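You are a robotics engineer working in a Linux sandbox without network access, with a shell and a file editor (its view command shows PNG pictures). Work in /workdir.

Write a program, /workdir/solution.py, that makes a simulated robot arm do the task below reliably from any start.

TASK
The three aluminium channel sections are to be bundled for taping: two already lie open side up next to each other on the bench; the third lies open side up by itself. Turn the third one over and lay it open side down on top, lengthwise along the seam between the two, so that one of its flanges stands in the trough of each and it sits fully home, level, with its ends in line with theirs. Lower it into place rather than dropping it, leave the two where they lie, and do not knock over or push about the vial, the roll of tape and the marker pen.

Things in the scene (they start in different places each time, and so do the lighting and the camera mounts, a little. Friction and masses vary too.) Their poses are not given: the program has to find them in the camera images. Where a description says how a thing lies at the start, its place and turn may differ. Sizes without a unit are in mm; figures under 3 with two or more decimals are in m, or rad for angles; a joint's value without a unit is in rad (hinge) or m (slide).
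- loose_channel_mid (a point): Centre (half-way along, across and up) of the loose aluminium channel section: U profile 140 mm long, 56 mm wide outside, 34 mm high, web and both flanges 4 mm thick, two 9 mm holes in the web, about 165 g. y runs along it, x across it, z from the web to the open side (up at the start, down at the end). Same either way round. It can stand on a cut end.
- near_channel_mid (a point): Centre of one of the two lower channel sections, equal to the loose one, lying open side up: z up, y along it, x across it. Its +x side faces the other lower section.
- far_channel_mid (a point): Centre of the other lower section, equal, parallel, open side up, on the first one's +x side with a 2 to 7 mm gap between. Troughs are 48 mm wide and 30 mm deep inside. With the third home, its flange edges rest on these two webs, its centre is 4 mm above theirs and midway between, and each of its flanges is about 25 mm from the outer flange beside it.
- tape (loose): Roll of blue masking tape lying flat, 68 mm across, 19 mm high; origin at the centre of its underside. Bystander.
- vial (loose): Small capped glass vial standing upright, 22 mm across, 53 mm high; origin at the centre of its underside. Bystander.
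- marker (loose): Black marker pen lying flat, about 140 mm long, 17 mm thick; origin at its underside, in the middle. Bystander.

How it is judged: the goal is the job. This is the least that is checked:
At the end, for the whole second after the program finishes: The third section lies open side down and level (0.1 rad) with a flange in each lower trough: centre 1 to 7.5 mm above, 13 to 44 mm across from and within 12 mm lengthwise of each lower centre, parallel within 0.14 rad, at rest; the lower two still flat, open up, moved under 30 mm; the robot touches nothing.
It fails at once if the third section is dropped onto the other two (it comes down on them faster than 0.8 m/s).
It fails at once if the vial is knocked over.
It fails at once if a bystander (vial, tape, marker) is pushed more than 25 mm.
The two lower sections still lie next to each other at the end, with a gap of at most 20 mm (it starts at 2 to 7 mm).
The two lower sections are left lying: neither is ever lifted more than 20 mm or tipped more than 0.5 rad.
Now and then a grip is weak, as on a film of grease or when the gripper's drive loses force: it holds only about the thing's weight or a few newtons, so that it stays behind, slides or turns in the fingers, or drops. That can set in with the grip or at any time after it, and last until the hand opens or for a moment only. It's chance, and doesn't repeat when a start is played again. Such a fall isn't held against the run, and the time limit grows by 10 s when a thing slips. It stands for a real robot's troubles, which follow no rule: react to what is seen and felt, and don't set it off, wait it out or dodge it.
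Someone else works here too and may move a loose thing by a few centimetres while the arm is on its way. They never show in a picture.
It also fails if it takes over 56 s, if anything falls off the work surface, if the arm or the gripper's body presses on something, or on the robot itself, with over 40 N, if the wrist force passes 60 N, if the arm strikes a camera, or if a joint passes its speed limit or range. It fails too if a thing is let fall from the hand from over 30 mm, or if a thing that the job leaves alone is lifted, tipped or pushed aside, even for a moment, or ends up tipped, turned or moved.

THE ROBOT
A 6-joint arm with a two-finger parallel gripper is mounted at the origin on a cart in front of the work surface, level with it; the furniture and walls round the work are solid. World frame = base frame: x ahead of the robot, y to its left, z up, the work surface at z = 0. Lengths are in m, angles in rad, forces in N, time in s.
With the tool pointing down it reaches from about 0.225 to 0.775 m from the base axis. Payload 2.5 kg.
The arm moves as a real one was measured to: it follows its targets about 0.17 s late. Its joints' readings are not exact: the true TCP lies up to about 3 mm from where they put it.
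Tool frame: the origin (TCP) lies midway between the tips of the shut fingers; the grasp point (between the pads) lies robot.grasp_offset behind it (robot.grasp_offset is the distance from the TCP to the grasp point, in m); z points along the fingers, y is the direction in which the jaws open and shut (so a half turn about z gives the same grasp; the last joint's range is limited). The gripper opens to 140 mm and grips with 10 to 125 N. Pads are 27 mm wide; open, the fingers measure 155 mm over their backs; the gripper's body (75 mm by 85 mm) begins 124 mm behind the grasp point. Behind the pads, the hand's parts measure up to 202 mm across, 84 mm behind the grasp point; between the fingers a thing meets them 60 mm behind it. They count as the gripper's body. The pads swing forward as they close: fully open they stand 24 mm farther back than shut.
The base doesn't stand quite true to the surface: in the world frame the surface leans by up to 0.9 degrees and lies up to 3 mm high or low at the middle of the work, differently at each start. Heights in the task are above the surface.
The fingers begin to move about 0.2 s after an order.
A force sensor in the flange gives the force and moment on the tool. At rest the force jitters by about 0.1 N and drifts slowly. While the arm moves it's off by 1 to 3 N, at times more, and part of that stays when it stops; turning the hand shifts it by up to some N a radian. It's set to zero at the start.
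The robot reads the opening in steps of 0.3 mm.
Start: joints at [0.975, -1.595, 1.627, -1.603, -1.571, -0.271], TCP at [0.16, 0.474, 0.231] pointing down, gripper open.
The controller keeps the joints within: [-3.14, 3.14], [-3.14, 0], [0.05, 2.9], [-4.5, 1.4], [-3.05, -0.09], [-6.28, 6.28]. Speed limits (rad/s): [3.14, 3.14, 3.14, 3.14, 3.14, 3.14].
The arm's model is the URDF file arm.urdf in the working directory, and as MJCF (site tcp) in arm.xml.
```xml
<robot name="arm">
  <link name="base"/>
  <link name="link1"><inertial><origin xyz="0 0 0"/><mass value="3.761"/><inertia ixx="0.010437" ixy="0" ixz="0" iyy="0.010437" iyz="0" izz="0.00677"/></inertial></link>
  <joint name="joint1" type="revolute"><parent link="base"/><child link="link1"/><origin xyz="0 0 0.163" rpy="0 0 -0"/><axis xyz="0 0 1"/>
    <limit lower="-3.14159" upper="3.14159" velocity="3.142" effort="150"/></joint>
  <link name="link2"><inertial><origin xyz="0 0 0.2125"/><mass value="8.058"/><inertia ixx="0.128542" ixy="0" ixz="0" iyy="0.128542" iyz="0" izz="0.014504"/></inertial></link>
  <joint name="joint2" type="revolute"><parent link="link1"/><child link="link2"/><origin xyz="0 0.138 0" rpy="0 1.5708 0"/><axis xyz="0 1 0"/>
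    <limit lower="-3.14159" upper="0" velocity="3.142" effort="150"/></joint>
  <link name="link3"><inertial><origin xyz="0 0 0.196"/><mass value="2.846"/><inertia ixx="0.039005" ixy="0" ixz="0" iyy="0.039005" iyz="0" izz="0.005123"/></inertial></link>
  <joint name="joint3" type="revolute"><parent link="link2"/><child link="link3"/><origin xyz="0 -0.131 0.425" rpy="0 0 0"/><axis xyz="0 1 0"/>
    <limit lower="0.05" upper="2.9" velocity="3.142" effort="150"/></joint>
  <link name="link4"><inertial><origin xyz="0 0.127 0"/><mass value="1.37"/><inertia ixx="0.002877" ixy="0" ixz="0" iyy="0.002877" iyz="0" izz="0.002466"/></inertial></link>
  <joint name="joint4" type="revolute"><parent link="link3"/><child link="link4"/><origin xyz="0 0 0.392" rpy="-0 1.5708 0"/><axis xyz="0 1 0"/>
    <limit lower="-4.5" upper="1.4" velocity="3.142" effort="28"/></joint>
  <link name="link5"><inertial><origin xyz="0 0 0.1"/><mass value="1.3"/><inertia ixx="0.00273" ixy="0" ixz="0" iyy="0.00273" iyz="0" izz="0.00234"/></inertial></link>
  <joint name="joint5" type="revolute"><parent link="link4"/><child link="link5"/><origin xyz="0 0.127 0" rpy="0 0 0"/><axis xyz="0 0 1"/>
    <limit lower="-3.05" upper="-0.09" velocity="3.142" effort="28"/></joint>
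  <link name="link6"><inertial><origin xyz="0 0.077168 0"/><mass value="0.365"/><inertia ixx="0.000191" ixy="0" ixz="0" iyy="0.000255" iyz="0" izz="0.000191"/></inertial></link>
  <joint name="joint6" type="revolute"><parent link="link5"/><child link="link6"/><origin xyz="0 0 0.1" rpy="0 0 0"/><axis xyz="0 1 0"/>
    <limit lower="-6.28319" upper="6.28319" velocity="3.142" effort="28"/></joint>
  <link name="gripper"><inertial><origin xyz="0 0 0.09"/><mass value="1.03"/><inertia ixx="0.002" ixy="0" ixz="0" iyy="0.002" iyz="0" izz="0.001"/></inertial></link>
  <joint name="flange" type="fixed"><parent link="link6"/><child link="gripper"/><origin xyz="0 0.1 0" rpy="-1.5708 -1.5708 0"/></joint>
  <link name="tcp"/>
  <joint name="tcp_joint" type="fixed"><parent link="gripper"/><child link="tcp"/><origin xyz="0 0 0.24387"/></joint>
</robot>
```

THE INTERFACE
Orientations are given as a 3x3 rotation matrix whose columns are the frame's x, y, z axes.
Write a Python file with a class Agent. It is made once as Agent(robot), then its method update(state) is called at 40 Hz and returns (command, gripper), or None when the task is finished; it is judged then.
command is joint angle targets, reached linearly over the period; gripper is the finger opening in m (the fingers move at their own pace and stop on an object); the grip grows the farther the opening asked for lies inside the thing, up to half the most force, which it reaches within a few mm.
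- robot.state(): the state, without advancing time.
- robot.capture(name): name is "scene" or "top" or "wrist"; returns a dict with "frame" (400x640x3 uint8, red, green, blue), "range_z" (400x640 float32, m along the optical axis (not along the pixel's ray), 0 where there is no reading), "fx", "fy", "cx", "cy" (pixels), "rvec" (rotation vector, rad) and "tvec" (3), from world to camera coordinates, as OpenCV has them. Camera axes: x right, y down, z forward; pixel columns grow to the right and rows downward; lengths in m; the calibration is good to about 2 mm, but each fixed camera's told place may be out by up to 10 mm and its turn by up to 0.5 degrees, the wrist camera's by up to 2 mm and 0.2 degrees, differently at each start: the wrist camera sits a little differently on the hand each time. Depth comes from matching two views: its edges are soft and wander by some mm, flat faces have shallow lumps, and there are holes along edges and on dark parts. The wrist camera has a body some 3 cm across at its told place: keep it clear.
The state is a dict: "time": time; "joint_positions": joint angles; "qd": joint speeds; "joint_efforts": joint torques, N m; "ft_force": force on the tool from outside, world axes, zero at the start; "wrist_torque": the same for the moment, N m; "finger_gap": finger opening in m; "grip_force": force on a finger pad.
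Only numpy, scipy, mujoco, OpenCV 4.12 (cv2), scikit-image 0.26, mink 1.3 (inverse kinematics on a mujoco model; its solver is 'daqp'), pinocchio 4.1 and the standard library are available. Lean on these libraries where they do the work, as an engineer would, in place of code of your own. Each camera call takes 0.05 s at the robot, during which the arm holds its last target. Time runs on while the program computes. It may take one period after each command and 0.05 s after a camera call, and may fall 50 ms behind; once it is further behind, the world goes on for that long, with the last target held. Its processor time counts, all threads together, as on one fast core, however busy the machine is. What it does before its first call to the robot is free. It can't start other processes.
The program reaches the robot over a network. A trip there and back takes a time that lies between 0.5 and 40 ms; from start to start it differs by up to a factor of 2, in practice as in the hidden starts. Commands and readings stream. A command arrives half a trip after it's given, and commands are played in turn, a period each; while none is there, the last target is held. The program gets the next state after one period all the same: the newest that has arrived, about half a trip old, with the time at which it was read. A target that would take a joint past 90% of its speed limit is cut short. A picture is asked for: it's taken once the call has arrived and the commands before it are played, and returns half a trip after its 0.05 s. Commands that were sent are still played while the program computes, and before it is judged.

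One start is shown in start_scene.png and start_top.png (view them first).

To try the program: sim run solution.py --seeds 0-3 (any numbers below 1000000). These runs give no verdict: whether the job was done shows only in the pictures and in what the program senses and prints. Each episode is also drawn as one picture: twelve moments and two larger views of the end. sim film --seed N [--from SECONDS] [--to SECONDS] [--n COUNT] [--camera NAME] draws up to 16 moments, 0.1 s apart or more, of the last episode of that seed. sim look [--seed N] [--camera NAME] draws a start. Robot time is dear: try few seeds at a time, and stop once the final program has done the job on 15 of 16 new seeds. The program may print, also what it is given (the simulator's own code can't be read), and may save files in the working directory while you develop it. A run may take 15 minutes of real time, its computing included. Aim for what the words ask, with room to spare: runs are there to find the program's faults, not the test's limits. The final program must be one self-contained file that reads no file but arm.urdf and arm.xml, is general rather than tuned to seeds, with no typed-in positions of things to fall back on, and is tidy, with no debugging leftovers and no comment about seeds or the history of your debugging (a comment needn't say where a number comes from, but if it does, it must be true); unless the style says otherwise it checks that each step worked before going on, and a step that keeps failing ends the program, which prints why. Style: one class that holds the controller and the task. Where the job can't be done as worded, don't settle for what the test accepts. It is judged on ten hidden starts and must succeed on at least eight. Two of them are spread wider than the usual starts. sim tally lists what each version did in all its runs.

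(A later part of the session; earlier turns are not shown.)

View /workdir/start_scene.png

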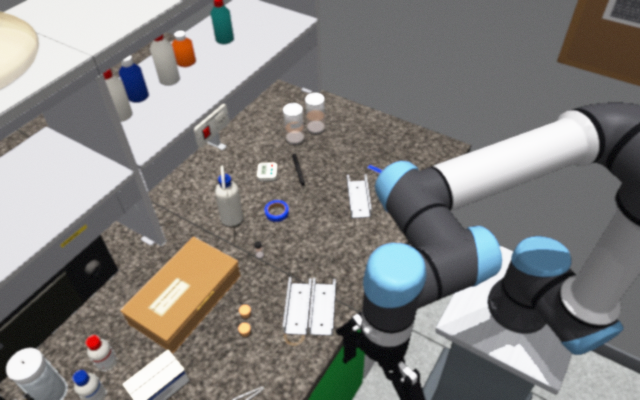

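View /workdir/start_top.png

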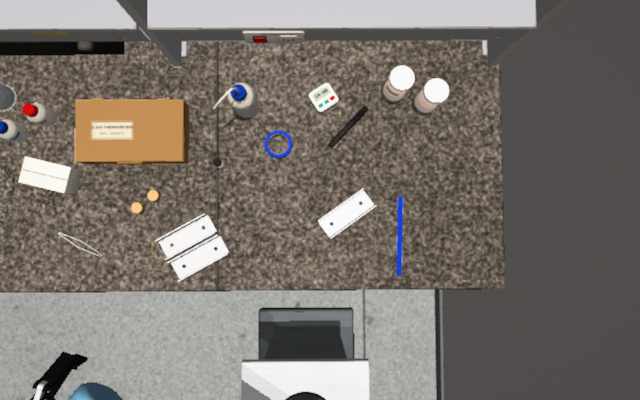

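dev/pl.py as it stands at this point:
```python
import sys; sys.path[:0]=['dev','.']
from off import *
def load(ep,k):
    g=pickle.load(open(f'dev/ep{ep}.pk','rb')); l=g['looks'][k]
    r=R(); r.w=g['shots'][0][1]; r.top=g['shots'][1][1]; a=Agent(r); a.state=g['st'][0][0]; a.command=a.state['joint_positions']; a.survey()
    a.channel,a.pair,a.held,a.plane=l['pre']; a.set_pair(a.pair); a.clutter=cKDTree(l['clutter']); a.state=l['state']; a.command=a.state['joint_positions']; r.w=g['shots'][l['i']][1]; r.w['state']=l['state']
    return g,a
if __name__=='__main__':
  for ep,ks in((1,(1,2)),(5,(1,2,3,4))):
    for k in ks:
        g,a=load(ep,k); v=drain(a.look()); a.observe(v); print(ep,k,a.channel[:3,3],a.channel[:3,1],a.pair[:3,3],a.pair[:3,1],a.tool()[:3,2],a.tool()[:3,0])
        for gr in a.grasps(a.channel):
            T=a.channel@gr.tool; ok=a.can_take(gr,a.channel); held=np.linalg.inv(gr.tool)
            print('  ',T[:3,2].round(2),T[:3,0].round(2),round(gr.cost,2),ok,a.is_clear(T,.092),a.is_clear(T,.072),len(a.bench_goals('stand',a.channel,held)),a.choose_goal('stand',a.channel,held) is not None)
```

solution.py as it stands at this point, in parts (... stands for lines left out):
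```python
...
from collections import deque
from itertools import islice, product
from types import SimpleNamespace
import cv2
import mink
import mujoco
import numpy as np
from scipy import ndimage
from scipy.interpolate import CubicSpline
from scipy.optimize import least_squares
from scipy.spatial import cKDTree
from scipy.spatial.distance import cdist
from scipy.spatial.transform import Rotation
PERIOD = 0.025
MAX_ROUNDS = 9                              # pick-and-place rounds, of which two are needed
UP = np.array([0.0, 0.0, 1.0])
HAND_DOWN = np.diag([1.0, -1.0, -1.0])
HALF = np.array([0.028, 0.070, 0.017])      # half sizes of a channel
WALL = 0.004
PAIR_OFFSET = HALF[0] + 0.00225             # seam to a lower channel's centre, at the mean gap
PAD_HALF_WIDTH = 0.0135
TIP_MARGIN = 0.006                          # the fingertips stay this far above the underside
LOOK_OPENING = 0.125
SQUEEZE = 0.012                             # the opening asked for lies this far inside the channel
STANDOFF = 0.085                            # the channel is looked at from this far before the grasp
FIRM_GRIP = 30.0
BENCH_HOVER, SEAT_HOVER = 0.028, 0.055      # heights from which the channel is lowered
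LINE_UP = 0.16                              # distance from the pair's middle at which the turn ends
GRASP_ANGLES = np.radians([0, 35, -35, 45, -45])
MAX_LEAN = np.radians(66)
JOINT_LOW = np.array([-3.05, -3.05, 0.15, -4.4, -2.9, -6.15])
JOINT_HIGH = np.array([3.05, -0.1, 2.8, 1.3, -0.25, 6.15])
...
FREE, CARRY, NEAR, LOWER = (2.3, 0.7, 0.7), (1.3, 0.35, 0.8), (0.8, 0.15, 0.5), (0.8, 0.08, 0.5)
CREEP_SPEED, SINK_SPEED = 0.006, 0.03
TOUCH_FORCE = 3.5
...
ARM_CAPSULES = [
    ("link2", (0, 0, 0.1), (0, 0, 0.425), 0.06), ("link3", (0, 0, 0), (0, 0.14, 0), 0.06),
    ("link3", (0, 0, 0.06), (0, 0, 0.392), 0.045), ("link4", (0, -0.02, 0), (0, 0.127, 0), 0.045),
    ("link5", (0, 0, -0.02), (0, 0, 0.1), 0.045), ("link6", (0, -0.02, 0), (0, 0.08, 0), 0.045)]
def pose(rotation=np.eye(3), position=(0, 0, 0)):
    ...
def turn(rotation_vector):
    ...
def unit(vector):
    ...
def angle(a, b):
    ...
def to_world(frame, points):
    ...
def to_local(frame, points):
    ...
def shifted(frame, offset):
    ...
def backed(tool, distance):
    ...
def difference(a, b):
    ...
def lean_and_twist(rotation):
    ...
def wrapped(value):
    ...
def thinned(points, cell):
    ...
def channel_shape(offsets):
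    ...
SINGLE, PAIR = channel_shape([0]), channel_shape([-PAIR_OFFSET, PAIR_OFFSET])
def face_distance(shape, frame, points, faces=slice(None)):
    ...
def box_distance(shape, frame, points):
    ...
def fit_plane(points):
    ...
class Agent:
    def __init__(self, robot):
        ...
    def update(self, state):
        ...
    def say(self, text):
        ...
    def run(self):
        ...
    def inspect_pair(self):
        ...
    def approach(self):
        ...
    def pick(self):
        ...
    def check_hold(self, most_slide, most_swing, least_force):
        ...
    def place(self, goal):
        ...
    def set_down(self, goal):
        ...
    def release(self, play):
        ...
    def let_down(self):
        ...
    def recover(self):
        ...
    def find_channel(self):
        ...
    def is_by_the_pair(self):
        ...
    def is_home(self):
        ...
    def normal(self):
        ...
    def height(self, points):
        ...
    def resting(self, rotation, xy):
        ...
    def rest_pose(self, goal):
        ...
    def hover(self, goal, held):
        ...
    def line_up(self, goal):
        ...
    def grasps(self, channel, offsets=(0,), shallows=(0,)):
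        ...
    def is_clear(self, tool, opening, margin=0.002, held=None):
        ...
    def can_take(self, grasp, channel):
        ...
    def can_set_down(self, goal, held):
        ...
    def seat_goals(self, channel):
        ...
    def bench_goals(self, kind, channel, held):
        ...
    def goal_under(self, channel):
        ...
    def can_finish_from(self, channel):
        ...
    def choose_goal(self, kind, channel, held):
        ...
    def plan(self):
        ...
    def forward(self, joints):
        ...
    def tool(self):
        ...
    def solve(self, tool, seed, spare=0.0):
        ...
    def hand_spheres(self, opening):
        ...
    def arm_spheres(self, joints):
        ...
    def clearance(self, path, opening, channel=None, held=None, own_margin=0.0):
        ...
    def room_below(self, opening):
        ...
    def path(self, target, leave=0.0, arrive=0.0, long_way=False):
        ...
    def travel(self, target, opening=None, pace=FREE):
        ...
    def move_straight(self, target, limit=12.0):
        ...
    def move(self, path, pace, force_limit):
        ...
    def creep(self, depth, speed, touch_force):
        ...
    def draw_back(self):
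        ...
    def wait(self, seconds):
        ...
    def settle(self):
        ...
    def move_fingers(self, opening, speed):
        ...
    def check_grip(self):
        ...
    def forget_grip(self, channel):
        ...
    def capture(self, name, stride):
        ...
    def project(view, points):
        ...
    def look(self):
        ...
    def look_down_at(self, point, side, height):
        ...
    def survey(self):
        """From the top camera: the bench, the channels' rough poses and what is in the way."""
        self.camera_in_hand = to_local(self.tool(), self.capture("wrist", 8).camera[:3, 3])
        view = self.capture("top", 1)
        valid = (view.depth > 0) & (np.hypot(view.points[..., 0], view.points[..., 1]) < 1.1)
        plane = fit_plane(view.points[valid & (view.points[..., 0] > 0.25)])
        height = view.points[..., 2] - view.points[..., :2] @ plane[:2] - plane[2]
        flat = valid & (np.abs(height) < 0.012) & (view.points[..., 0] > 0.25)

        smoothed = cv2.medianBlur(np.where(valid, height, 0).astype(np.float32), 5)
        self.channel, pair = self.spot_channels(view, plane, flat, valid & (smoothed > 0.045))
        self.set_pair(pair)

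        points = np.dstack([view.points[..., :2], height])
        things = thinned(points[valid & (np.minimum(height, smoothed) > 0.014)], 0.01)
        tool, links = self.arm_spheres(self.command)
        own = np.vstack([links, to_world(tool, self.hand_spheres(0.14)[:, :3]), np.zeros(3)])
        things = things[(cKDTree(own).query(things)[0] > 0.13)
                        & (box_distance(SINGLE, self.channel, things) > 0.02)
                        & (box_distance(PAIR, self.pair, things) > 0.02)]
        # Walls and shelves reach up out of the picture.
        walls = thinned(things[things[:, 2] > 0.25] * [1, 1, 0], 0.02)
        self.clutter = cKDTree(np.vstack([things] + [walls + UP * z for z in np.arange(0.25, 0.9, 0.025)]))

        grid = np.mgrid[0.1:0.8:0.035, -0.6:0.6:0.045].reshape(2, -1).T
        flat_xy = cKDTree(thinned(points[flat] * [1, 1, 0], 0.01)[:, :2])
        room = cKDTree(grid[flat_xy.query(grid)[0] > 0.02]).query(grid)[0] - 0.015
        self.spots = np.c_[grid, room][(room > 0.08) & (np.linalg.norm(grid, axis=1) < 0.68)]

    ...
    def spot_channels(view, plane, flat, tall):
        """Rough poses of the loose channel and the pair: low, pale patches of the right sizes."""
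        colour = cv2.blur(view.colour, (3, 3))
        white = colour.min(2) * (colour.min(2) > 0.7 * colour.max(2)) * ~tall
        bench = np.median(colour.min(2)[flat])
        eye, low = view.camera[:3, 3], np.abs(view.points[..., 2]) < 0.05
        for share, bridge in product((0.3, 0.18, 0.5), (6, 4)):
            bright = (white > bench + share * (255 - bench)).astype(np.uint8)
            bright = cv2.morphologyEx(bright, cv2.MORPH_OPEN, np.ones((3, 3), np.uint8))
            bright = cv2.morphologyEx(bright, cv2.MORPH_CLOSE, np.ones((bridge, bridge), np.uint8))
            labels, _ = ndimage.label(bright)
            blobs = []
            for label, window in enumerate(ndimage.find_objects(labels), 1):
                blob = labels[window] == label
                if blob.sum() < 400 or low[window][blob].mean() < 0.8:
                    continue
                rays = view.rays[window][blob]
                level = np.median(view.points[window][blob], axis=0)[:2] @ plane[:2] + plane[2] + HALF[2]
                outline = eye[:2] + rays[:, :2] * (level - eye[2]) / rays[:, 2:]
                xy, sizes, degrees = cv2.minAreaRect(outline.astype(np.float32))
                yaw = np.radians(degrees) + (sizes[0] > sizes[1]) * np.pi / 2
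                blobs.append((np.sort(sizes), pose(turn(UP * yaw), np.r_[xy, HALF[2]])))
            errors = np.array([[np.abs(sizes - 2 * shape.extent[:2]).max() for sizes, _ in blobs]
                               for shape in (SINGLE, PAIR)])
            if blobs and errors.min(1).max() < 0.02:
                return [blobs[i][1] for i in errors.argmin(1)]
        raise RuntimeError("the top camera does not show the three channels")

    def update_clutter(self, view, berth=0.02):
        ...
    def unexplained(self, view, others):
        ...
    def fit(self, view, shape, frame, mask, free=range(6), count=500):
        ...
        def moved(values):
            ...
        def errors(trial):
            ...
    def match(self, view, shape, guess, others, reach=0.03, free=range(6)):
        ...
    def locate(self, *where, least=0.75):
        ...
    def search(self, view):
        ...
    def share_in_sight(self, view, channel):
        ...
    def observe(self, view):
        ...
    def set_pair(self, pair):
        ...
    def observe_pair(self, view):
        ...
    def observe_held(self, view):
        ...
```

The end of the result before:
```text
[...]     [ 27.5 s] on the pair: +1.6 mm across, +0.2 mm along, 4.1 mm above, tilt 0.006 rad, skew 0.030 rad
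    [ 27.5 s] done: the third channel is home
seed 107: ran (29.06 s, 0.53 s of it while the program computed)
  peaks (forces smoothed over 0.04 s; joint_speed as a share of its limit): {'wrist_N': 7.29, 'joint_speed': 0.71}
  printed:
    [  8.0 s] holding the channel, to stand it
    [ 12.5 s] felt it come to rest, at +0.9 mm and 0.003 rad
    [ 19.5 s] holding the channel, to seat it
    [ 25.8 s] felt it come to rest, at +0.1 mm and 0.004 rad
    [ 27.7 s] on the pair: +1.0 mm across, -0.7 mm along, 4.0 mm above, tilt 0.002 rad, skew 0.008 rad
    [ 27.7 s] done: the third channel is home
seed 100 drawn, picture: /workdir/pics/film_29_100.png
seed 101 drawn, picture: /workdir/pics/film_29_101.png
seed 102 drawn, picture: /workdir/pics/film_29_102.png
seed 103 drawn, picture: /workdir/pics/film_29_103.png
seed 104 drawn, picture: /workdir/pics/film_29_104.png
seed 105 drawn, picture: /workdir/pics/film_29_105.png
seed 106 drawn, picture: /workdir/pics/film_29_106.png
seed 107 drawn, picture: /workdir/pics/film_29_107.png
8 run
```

```bash
cd /workdir; cat > dev/ends.py <<'E'
import cv2,sys,glob,numpy as np
fs=sorted(glob.glob(sys.argv[1])); ims=[]
for f in fs:
    im=cv2.imread(f)[675:]; cv2.putText(im,f[-7:-4],(5,40),0,.9,(0,255,255),2); ims.append(cv2.resize(im,None,fx=.83,fy=.83,interpolation=cv2.INTER_AREA))
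if len(ims)%2: ims.append(ims[0]*0)
cv2.imwrite('m.png',np.vstack([np.hstack(ims[i:i+2]) for i in range(0,len(ims),2)]))
E
python dev/ends.py 'pics/film_29_*'
```

View /workdir/m.png

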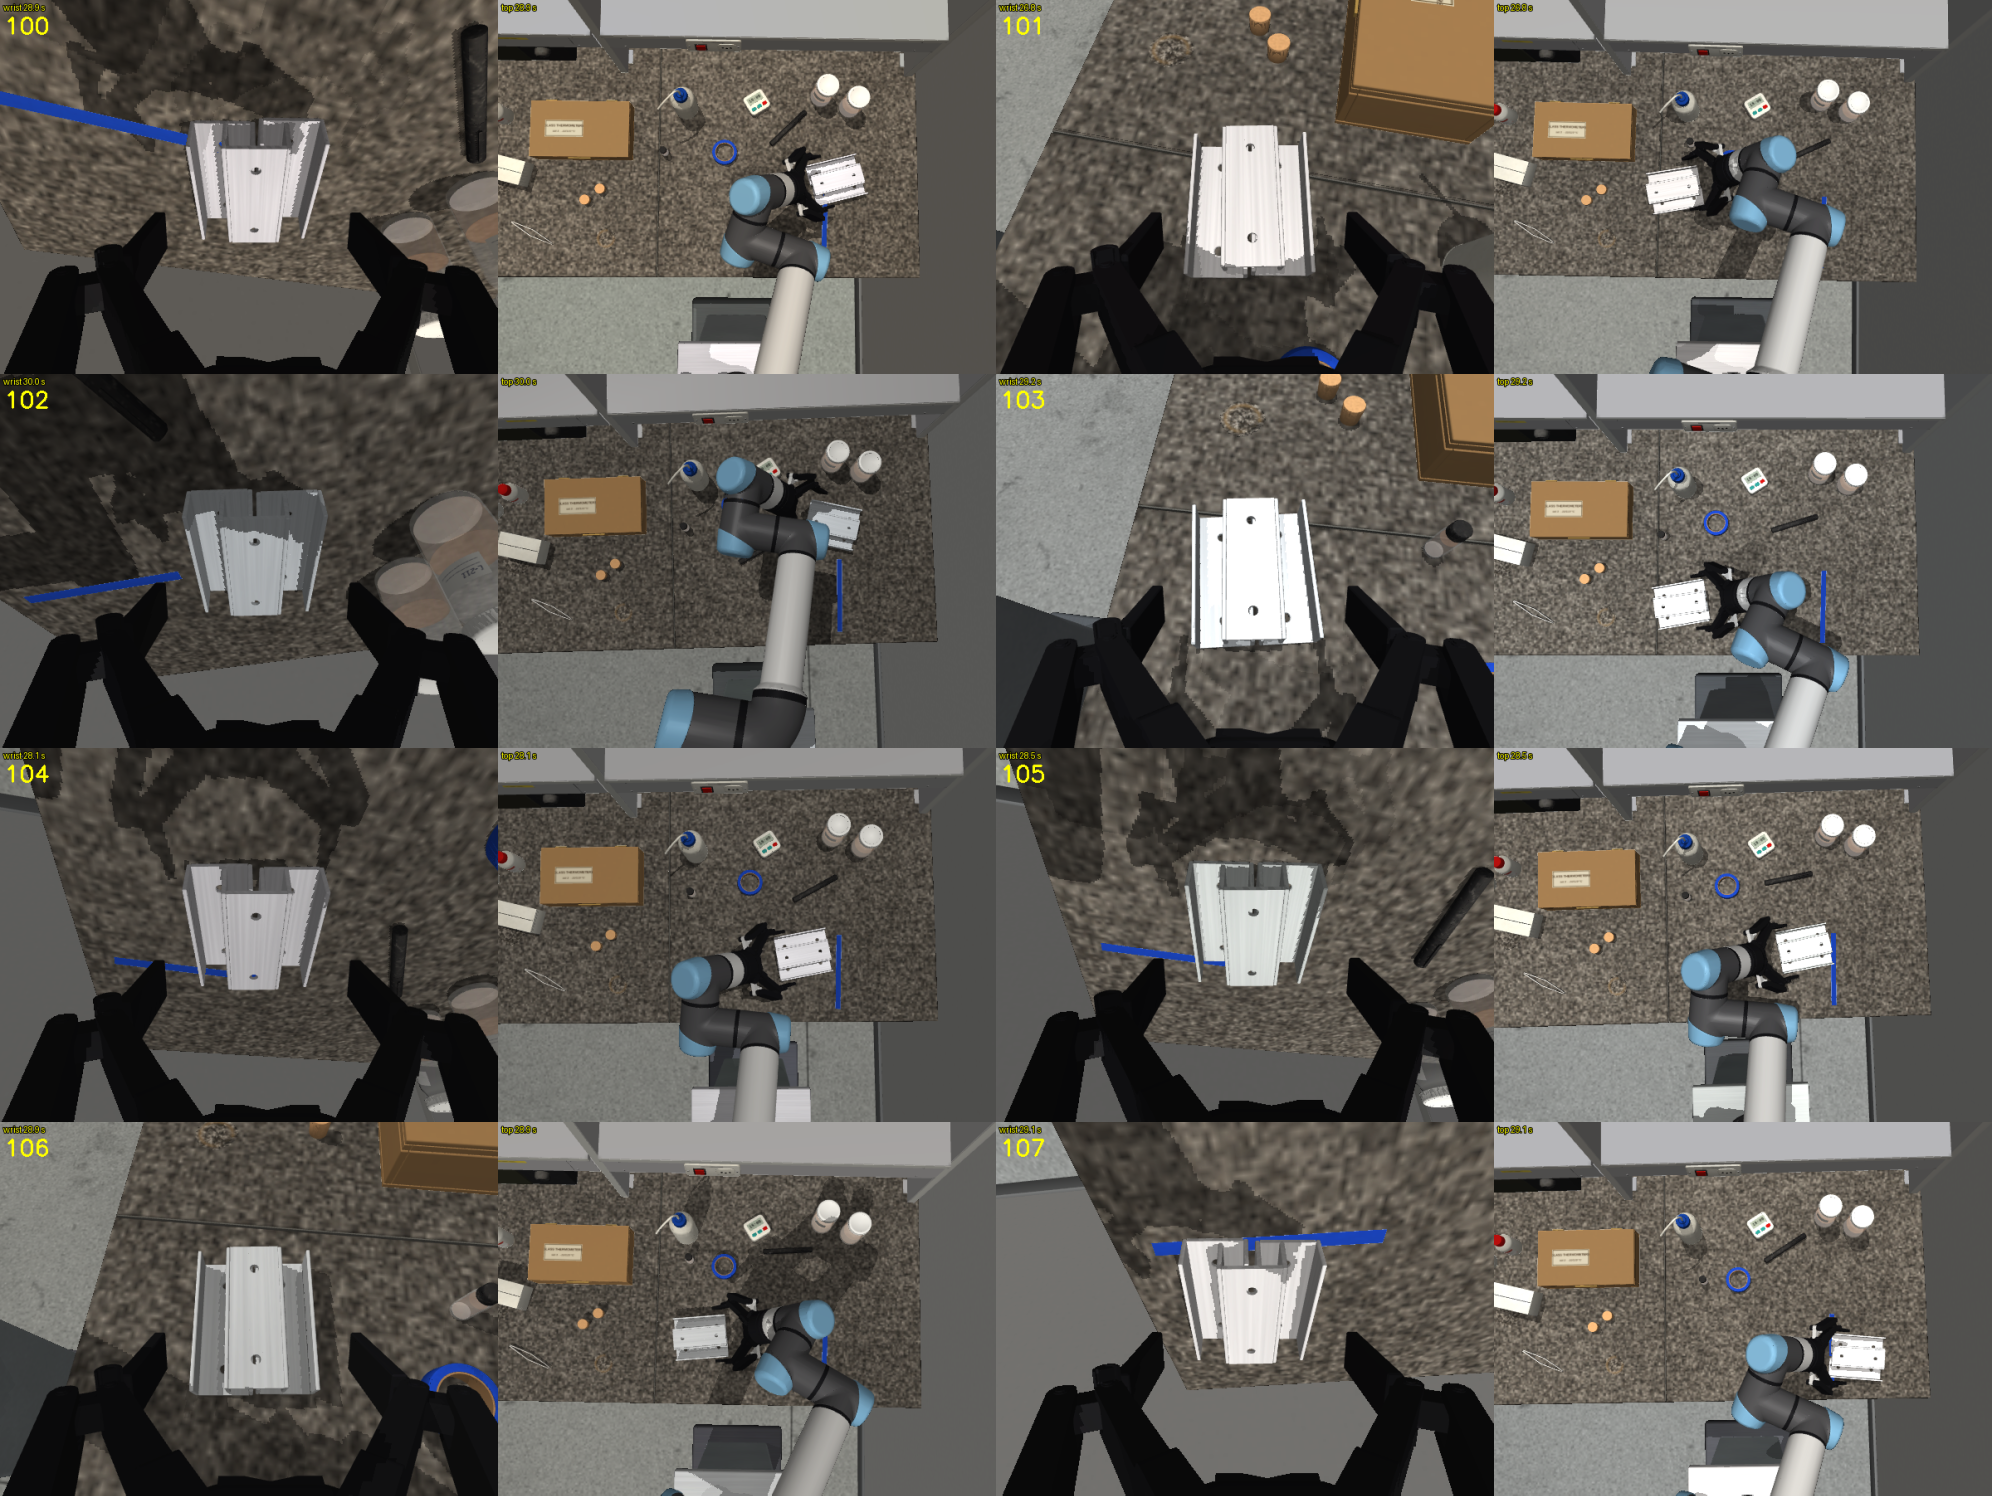

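```bash
cd /workdir; sim run solution.py --seeds 108-115 | tee a.txt; python dev/ends.py "pics/$(grep -o 'film_[0-9]*' a.txt | head -1)_*"
```

View /workdir/m.png

```text
seed 108: ran (28.72 s, 0.58 s of it while the program computed)
  peaks (forces smoothed over 0.04 s; joint_speed as a share of its limit): {'wrist_N': 6.98, 'joint_speed': 0.7}; upsets: ['loose_channel was moved 27 mm at 3.7 s']
  printed:
    [  7.7 s] holding the channel, to stand it
    [ 11.8 s] felt it come to rest, at +1.4 mm and 0.004 rad
    [ 19.0 s] holding the channel, to seat it
    [ 25.5 s] felt it come to rest, at +0.5 mm and 0.002 rad
    [ 27.4 s] on the pair: +0.2 mm across, -0.8 mm along, 4.4 mm above, tilt 0.014 rad, skew 0.004 rad
    [ 27.4 s] done: the third channel is home
seed 109: ran (6.37 s, 2.16 s of it while the program computed)
  peaks (forces smoothed over 0.04 s; joint_speed as a share of its limit): {'wrist_N': 0.04, 'joint_speed': 0.0}
  printed:
    [  0.0 s] step failed: there is no free way to the next pose
    [  0.8 s] step failed: there is no free way to the next pose
    [  1.3 s] step failed: there is no free way to the next pose
    [  1.8 s] step failed: there is no free way to the next pose
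    [  2.4 s] step failed: there is no free way to the next pose
    [  2.9 s] step failed: there is no free way to the next pose
    [  3.4 s] step failed: there is no free way to the next pose
    [  4.0 s] step failed: there is no free way to the next pose
    [  4.5 s] step failed: there is no free way to the next pose
    [  5.0 s] giving up: the channel is not home after too many tries
seed 110: ran (28.27 s, 0.6 s of it while the program computed)
  peaks (forces smoothed over 0.04 s; joint_speed as a share of its limit): {'wrist_N': 10.74, 'joint_speed': 0.7}
  printed:
    [  7.5 s] holding the channel, to stand it
    [ 11.8 s] felt it come to rest, at +0.8 mm and 0.002 rad
    [ 18.6 s] holding the channel, to seat it
    [ 25.0 s] felt it come to rest, at -0.4 mm and 0.007 rad
    [ 26.9 s] on the pair: -0.0 mm across, +0.3 mm along, 4.0 mm above, tilt 0.005 rad, skew 0.008 rad
    [ 26.9 s] done: the third channel is home
seed 111: ran (28.88 s, 0.54 s of it while the program computed)
  peaks (forces smoothed over 0.04 s; joint_speed as a share of its limit): {'wrist_N': 6.79, 'joint_speed': 0.7}
  printed:
    [  8.1 s] holding the channel, to stand it
    [ 12.4 s] felt it come to rest, at +0.9 mm and 0.002 rad
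    [ 19.4 s] holding the channel, to seat it
    [ 25.7 s] felt it come to rest, at +0.2 mm and 0.004 rad
    [ 27.6 s] on the pair: -0.1 mm across, -0.0 mm along, 4.0 mm above, tilt 0.004 rad, skew 0.006 rad
    [ 27.6 s] done: the third channel is home
seed 112: ran (28.96 s, 0.4 s of it while the program computed)
  peaks (forces smoothed over 0.04 s; joint_speed as a share of its limit): {'wrist_N': 7.08, 'joint_speed': 0.69}
  printed:
    [  7.9 s] holding the channel, to stand it
    [ 12.3 s] felt it come to rest, at +1.0 mm and 0.001 rad
    [ 19.4 s] holding the channel, to seat it
    [ 25.8 s] felt it come to rest, at -0.1 mm and 0.003 rad
    [ 27.6 s] on the pair: +0.8 mm across, -0.5 mm along, 4.1 mm above, tilt 0.013 rad, skew 0.005 rad
    [ 27.6 s] done: the third channel is home
seed 113: ran (26.42 s, 0.64 s of it while the program computed)
  peaks (forces smoothed over 0.04 s; joint_speed as a share of its limit): {'wrist_N': 5.79, 'joint_speed': 0.7}
  printed:
    [  7.3 s] holding the channel, to stand it
    [ 11.4 s] felt it come to rest, at +1.4 mm and 0.002 rad
    [ 18.5 s] holding the channel, to seat it
    [ 23.2 s] felt it come to rest, at +0.2 mm and 0.001 rad
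    [ 25.1 s] on the pair: -0.8 mm across, +0.6 mm along, 4.3 mm above, tilt 0.002 rad, skew 0.004 rad
    [ 25.1 s] done: the third channel is home
seed 114: ran (28.51 s, 0.68 s of it while the program computed)
  peaks (forces smoothed over 0.04 s; joint_speed as a share of its limit): {'wrist_N': 8.26, 'joint_speed': 0.71}
  printed:
    [  7.3 s] holding the channel, to stand it
    [ 11.5 s] felt it come to rest, at +1.8 mm and 0.004 rad
    [ 18.8 s] holding the channel, to seat it
    [ 25.2 s] felt it come to rest, at +0.1 mm and 0.001 rad
    [ 27.2 s] on the pair: -0.2 mm across, -1.0 mm along, 3.9 mm above, tilt 0.011 rad, skew 0.001 rad
    [ 27.2 s] done: the third channel is home
seed 115: ran (27.67 s, 0.43 s of it while the program computed)
  peaks (forces smoothed over 0.04 s; joint_speed as a share of its limit): {'wrist_N': 6.98, 'joint_speed': 0.7}
  printed:
    [  7.4 s] holding the channel, to stand it
    [ 11.5 s] felt it come to rest, at +3.2 mm and 0.008 rad
    [ 18.3 s] holding the channel, to seat it
    [ 24.5 s] felt it come to rest, at +0.2 mm and 0.005 rad
    [ 26.4 s] on the pair: -0.6 mm across, -0.4 mm along, 4.2 mm above, tilt 0.009 rad, skew 0.007 rad
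    [ 26.4 s] done: the third channel is home
seed 108 drawn, picture: /workdir/pics/film_37_108.png
seed 109 drawn, picture: /workdir/pics/film_37_109.png
seed 110 drawn, picture: /workdir/pics/film_37_110.png
seed 111 drawn, picture: /workdir/pics/film_37_111.png
seed 112 drawn, picture: /workdir/pics/film_37_112.png
seed 113 drawn, picture: /workdir/pics/film_37_113.png
seed 114 drawn, picture: /workdir/pics/film_37_114.png
seed 115 drawn, picture: /workdir/pics/film_37_115.png
8 run
```

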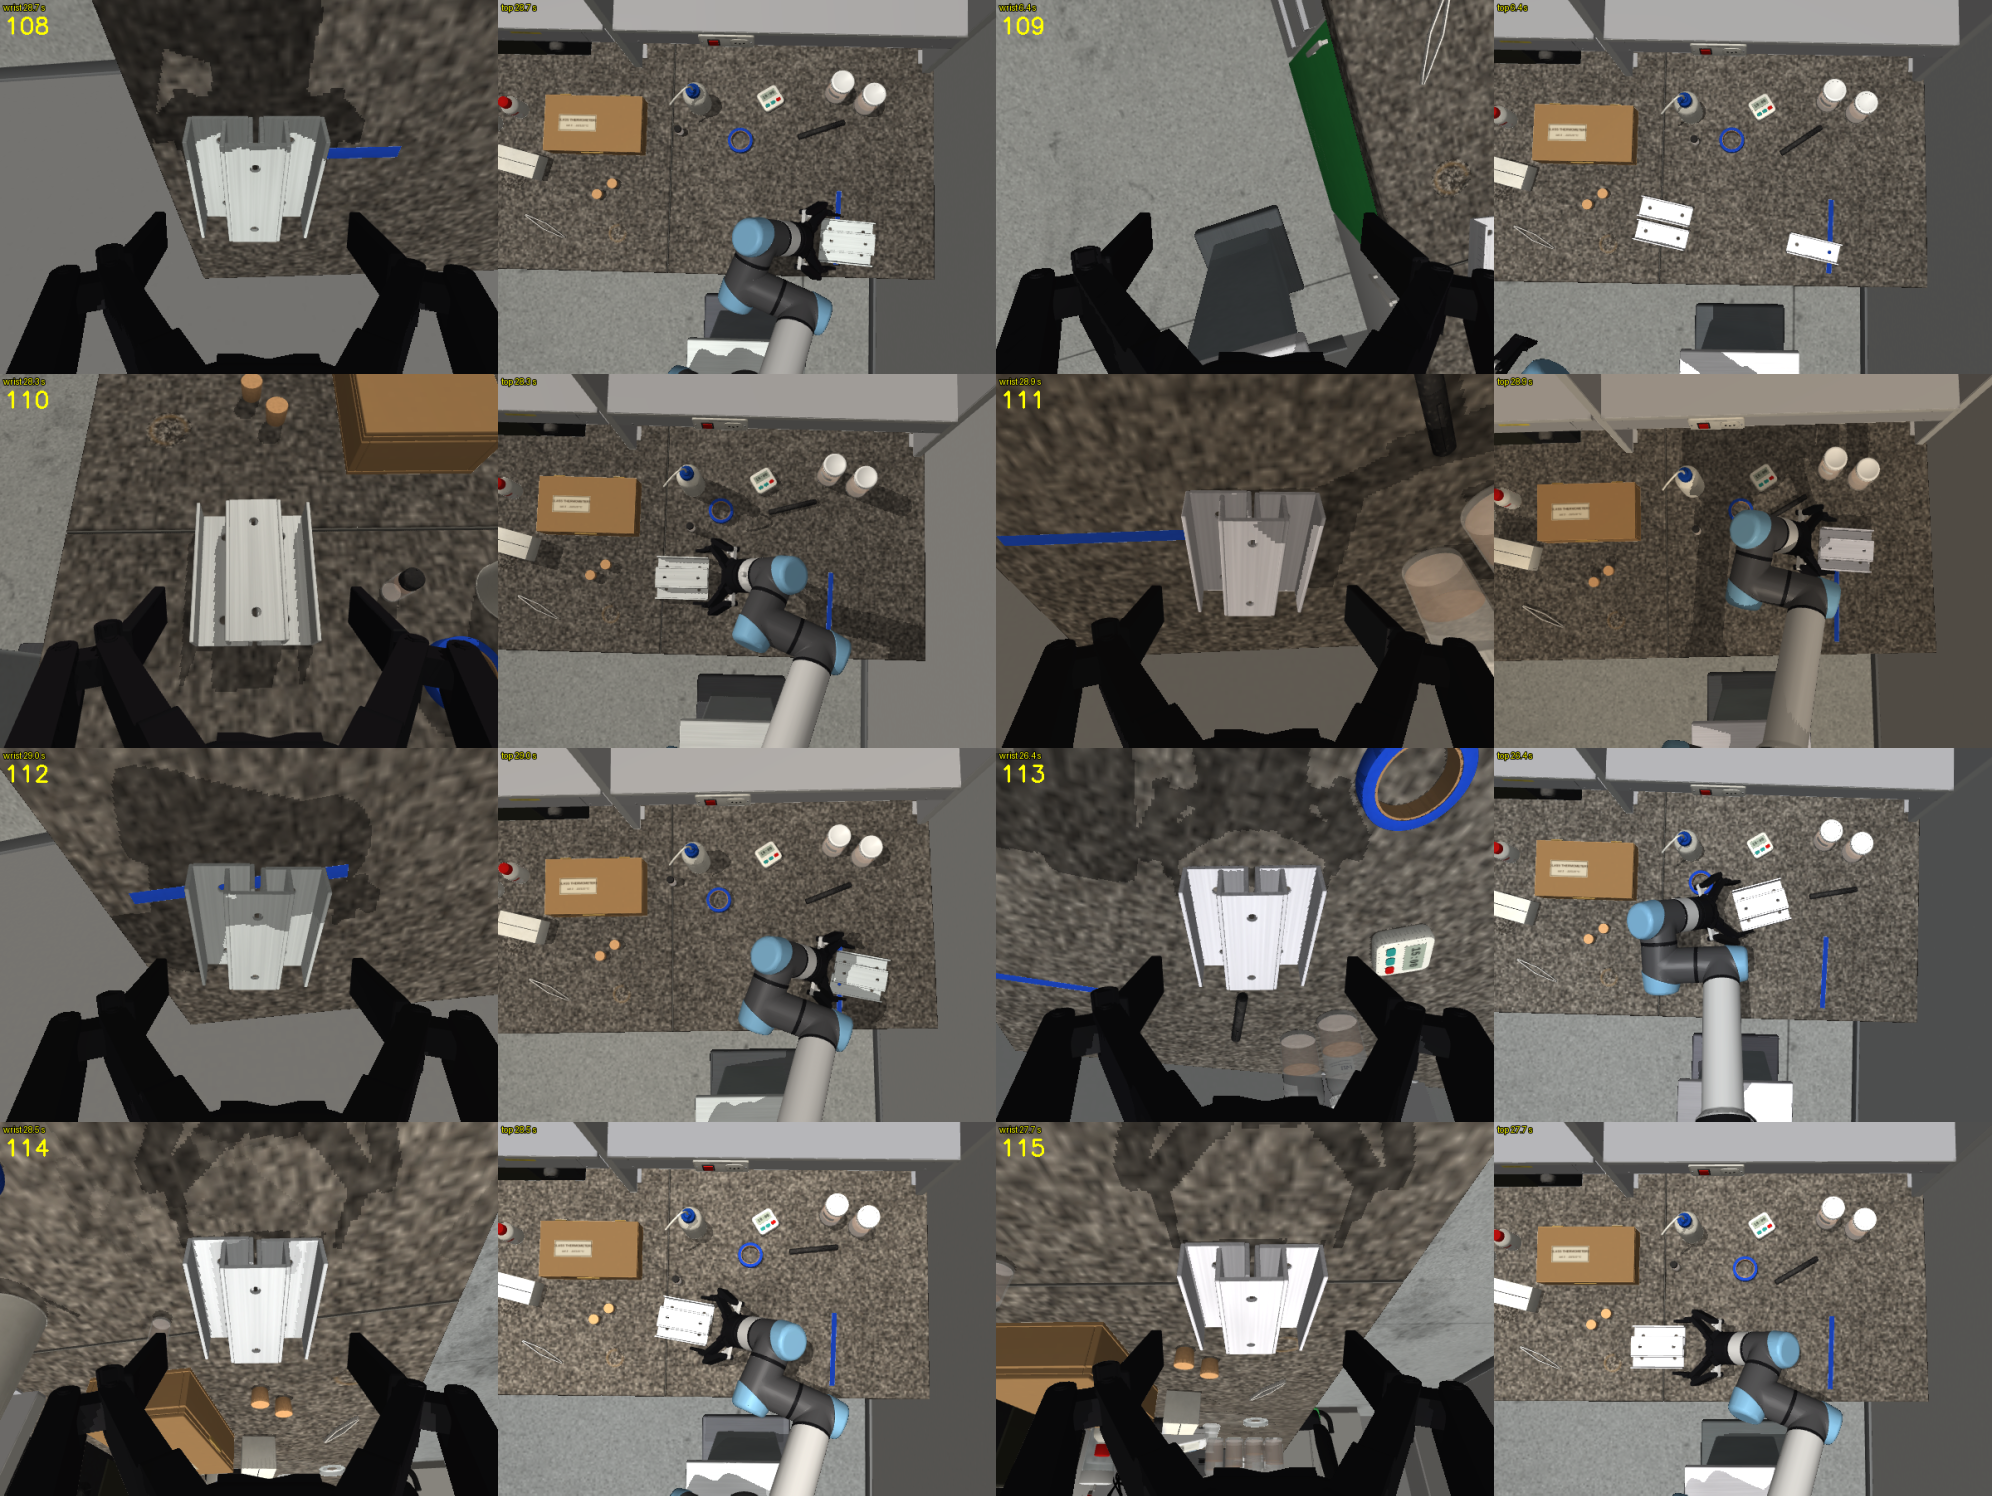

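```bash
cd /workdir; cp solution.py dev/tested.py; cat > dev/g.py <<'E'
import sys,glob; sys.path[:0]=['dev','.']
from pl import *
for ep in range(len(glob.glob('dev/ep*.pk'))):
    g=pickle.load(open(f'dev/ep{ep}.pk','rb')); r=R(); r.w=g['shots'][0][1]; r.top=g['shots'][1][1]; a=Agent(r); a.state=g['st'][0][0]; a.command=a.state['joint_positions']; a.survey()
    P=a.clutter.data; free=(P[:,0]<.56)&(P[:,1]>-.45)&(P[:,1]<.75)&(P[:,2]>.05)
    v=a.capture('top',1); Q=v.points[(v.depth>0)]; Q=Q[(Q[:,0]<.56)&(Q[:,1]>-.45)&(Q[:,2]>.05)]
    tool,links=a.arm_spheres(a.command); own=np.vstack([links,to_world(tool,a.hand_spheres(.14)[:,:3])]); d=cKDTree(own).query(Q)[0]
    print(ep,'phantoms',free.sum(),P[free][:3].round(3).tolist(),'| farthest raised point from arm model %.3f'%d.max(),Q[d.argmax()].round(3), 'start room %.3f'%a.clearance([a.command],.14)[0])
    # the layout of the failed start, on this episode's map
    a.channel=a.resting(turn(UP*-.25),np.array([.43,-.19])); a.set_pair(a.resting(turn(UP*-.27),np.array([.49,.21])))
    bad=0
    for yaw in np.linspace(-.5,.1,7):
        a.command=a.state['joint_positions']; a.channel=a.resting(turn(UP*yaw),np.array([.43,-.19]))
        try: next(a.inspect_pair())
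        except RuntimeError: bad+=1
    print('    no-way count',bad)
E
OMP_NUM_THREADS=1 python dev/g.py; sim look --seed 109 --camera top
```

```text
0 phantoms 7 [[0.137, 0.628, 0.092], [0.159, 0.598, 0.121], [0.212, 0.55, 0.139]] | farthest raised point from arm model 0.246 [0.188 0.598 0.052] start room 0.071
    no-way count 0
1 phantoms 0 [] | farthest raised point from arm model 0.176 [0.142 0.616 0.131] start room 0.071
    no-way count 0
2 phantoms 6 [[0.118, 0.572, 0.06], [0.131, 0.55, 0.114], [0.141, 0.538, 0.135]] | farthest raised point from arm model 0.214 [0.18  0.578 0.077] start room 0.071
    no-way count 0
3 phantoms 0 [] | farthest raised point from arm model 0.225 [0.121 0.59  0.052] start room 0.071
    no-way count 0
4 phantoms 4 [[0.119, 0.592, 0.066], [0.18, 0.524, 0.091], [0.137, 0.566, 0.116]] | farthest raised point from arm model 0.247 [0.132 0.646 0.059] start room 0.071
    no-way count 0
5 phantoms 4 [[0.152, 0.547, 0.081], [0.165, 0.528, 0.112], [0.176, 0.511, 0.146]] | farthest raised point from arm model 0.221 [0.177 0.538 0.057] start room 0.071
    no-way count 0
6 phantoms 19 [[0.084, 0.59, 0.053], [0.159, 0.536, 0.07], [0.08, 0.589, 0.065]] | farthest raised point from arm model 0.292 [0.054 0.713 0.057] start room 0.071
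    no-way count 0
7 phantoms 0 [] | farthest raised point from arm model 0.176 [0.142 0.616 0.131] start room 0.071
    no-way count 0
8 phantoms 4 [[0.152, 0.547, 0.081], [0.165, 0.528, 0.112], [0.176, 0.511, 0.146]] | farthest raised point from arm model 0.221 [0.177 0.538 0.057] start room 0.071
    no-way count 0
9 phantoms 0 [] | farthest raised point from arm model 0.221 [0.125 0.634 0.082] start room 0.071
    no-way count 0
10 phantoms 3 [[0.126, 0.617, 0.089], [0.141, 0.602, 0.125], [0.141, 0.595, 0.135]] | farthest raised point from arm model 0.215 [0.186 0.531 0.062] start room 0.071
    no-way count 0
11 phantoms 30 [[0.22, 0.563, 0.109], [0.17, 0.541, 0.126], [0.175, 0.532, 0.153]] | farthest raised point from arm model 0.228 [0.215 0.575 0.064] start room -0.057
    no-way count 0
12 phantoms 30 [[0.22, 0.563, 0.109], [0.17, 0.541, 0.126], [0.175, 0.532, 0.153]] | farthest raised point from arm model 0.228 [0.215 0.575 0.064] start room -0.057
    no-way count 0
13 phantoms 30 [[0.098, 0.606, 0.055], [0.105, 0.598, 0.073], [0.119, 0.578, 0.118]] | farthest raised point from arm model 0.214 [0.105 0.598 0.066] start room -0.057
    no-way count 0
14 phantoms 2 [[0.193, 0.579, 0.096], [0.164, 0.543, 0.147]] | farthest raised point from arm model 0.209 [0.185 0.591 0.092] start room 0.071
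    no-way count 0
15 phantoms 30 [[0.098, 0.606, 0.055], [0.105, 0.598, 0.073], [0.119, 0.578, 0.118]] | farthest raised point from arm model 0.214 [0.105 0.598 0.066] start room -0.057
    no-way count 0
16 phantoms 10 [[0.187, 0.557, 0.057], [0.184, 0.538, 0.068], [0.186, 0.547, 0.065]] | farthest raised point from arm model 0.232 [0.187 0.557 0.053] start room 0.071
    no-way count 0
picture: /workdir/pics/look_14.png
```

```bash
cd /workdir; cat > dev/h.py <<'E'
import sys,glob; sys.path[:0]=['dev','.']
from pl import *
for ep in (11,13):
    g=pickle.load(open(f'dev/ep{ep}.pk','rb')); r=R(); r.w=g['shots'][0][1]; r.top=g['shots'][1][1]; a=Agent(r); a.state=g['st'][0][0]; a.command=a.state['joint_positions']; a.survey()
    P=a.clutter.data; print(P[(P[:,0]<.56)&(P[:,1]>-.45)&(P[:,1]<.75)&(P[:,2]>.24)][:3])
    v=a.capture('top',1); tool,links=a.arm_spheres(a.command); own=np.vstack([links,to_world(tool,a.hand_spheres(.14)[:,:3])])
    Q=v.points.reshape(-1,3); k=np.where((v.depth.ravel()>0)&(Q[:,0]<.56)&(Q[:,1]>-.45)&(Q[:,2]>.25))[0]; k=k[cKDTree(own).query(Q[k])[0]>.13]
    for i in k: print(divmod(i,640),Q[i],'\n',v.depth[i//640-2:i//640+3,i%640-2:i%640+3].round(2))
E
python dev/h.py
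```

```text
[[0.1955 0.3242 0.3874]
 [0.1955 0.3242 0.25  ]
 [0.1955 0.3242 0.275 ]]
(np.int64(395), np.int64(136)) [0.1955 0.3242 0.3936] 
 [[0.84 0.   1.02 1.21 1.5 ]
 [0.82 0.88 0.98 1.16 1.44]
 [0.82 0.87 0.96 1.13 1.41]
 [0.82 0.87 0.97 1.13 1.42]
 [0.82 0.87 0.98 1.15 0.  ]]
(np.int64(396), np.int64(136)) [0.1928 0.3252 0.3904] 
 [[0.82 0.88 0.98 1.16 1.44]
 [0.82 0.87 0.96 1.13 1.41]
 [0.82 0.87 0.97 1.13 1.42]
 [0.82 0.87 0.98 1.15 0.  ]
 [0.82 0.88 0.99 0.   0.  ]]
(np.int64(397), np.int64(136)) [0.1876 0.3288 0.3789] 
 [[0.82 0.87 0.96 1.13 1.41]
 [0.82 0.87 0.97 1.13 1.42]
 [0.82 0.87 0.98 1.15 0.  ]
 [0.82 0.88 0.99 0.   0.  ]
 [0.83 0.9  0.   0.   0.  ]]
[[0.2202 0.3271 0.4408]
 [0.2202 0.3271 0.25  ]
 [0.2202 0.3271 0.275 ]]
(np.int64(378), np.int64(115)) [0.2202 0.3271 0.4359] 
 [[0.   0.   0.   0.   0.  ]
 [0.86 0.91 1.   1.13 0.  ]
 [0.83 0.86 0.92 1.03 0.  ]
 [0.81 0.83 0.87 0.95 0.  ]
 [0.8  0.82 0.84 0.9  0.  ]]
```

```bash
cd /workdir; python - <<'E'
exec(open('dev/ed.py').read())
rep('''        own = np.vstack([links, to_world(tool, self.hand_spheres(0.14)[:, :3]), np.zeros(3)])
        things = things[(cKDTree(own).query(things)[0] > 0.13)
''','''        own = np.vstack([links, to_world(tool, self.hand_spheres(0.14)[:, :3]), np.zeros(3)])
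        # Depth smears along the line of sight at the robot's outline, so it is cut out by direction.
        sight_lines = [(p - view.camera[:3, 3]) / np.linalg.norm(p - view.camera[:3, 3], axis=1)[:, None]
                       for p in (own, things)]
        things = things[(cKDTree(sight_lines[0]).query(sight_lines[1])[0] > 0.09)
''')
rep("product((0.3, 0.18, 0.5), (6, 4))","product((0.3, 0.18, 0.5, 0.11), (6, 4))")
save()
E
cat > dev/i.py <<'E'
import sys,glob; sys.path[:0]=['dev','.']
from pl import *
import tested
for ep in range(len(glob.glob('dev/ep*.pk'))):
    g=pickle.load(open(f'dev/ep{ep}.pk','rb')); out=[]
    for A in (tested.Agent,Agent):
        r=R(); r.w=g['shots'][0][1]; r.top=g['shots'][1][1]; a=A(r); a.state=g['st'][0][0]; a.command=a.state['joint_positions']; a.survey(); out.append(a)
    o,n=out; rem=o.clutter.data[n.clutter.query(o.clutter.data)[0]>1e-9]; add=n.clutter.data[o.clutter.query(n.clutter.data)[0]>1e-9]; P=n.clutter.data
    print(ep,'removed',len(rem),'max x %.2f'%(rem[:,0].max() if len(rem) else 0),'added',len(add),add[:2].round(2).tolist(),'left',((P[:,0]<.33)&(P[:,1]>-.45)&(P[:,2]>.05)).sum(),'room %.3f'%n.clearance([n.command],.14)[0])
E
OMP_NUM_THREADS=1 python dev/i.py
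```

```text
0 removed 9 max x 0.22 added 0 [] left 0 room 0.071
1 removed 0 max x 0.00 added 0 [] left 0 room 0.071
2 removed 7 max x 0.19 added 0 [] left 0 room 0.071
3 removed 0 max x 0.00 added 0 [] left 0 room 0.071
4 removed 7 max x 0.19 added 0 [] left 0 room 0.071
5 removed 5 max x 0.18 added 0 [] left 0 room 0.071
6 removed 21 max x 0.20 added 0 [] left 0 room 0.071
7 removed 0 max x 0.00 added 0 [] left 0 room 0.071
8 removed 5 max x 0.18 added 0 [] left 0 room 0.071
9 removed 0 max x 0.00 added 0 [] left 0 room 0.071
10 removed 4 max x 0.14 added 0 [] left 0 room 0.071
11 removed 30 max x 0.22 added 0 [] left 0 room 0.071
12 removed 30 max x 0.22 added 0 [] left 0 room 0.071
13 removed 31 max x 0.22 added 0 [] left 0 room 0.071
14 removed 2 max x 0.19 added 0 [] left 0 room 0.071
15 removed 31 max x 0.22 added 0 [] left 0 room 0.071
16 removed 12 max x 0.20 added 0 [] left 0 room 0.071
```

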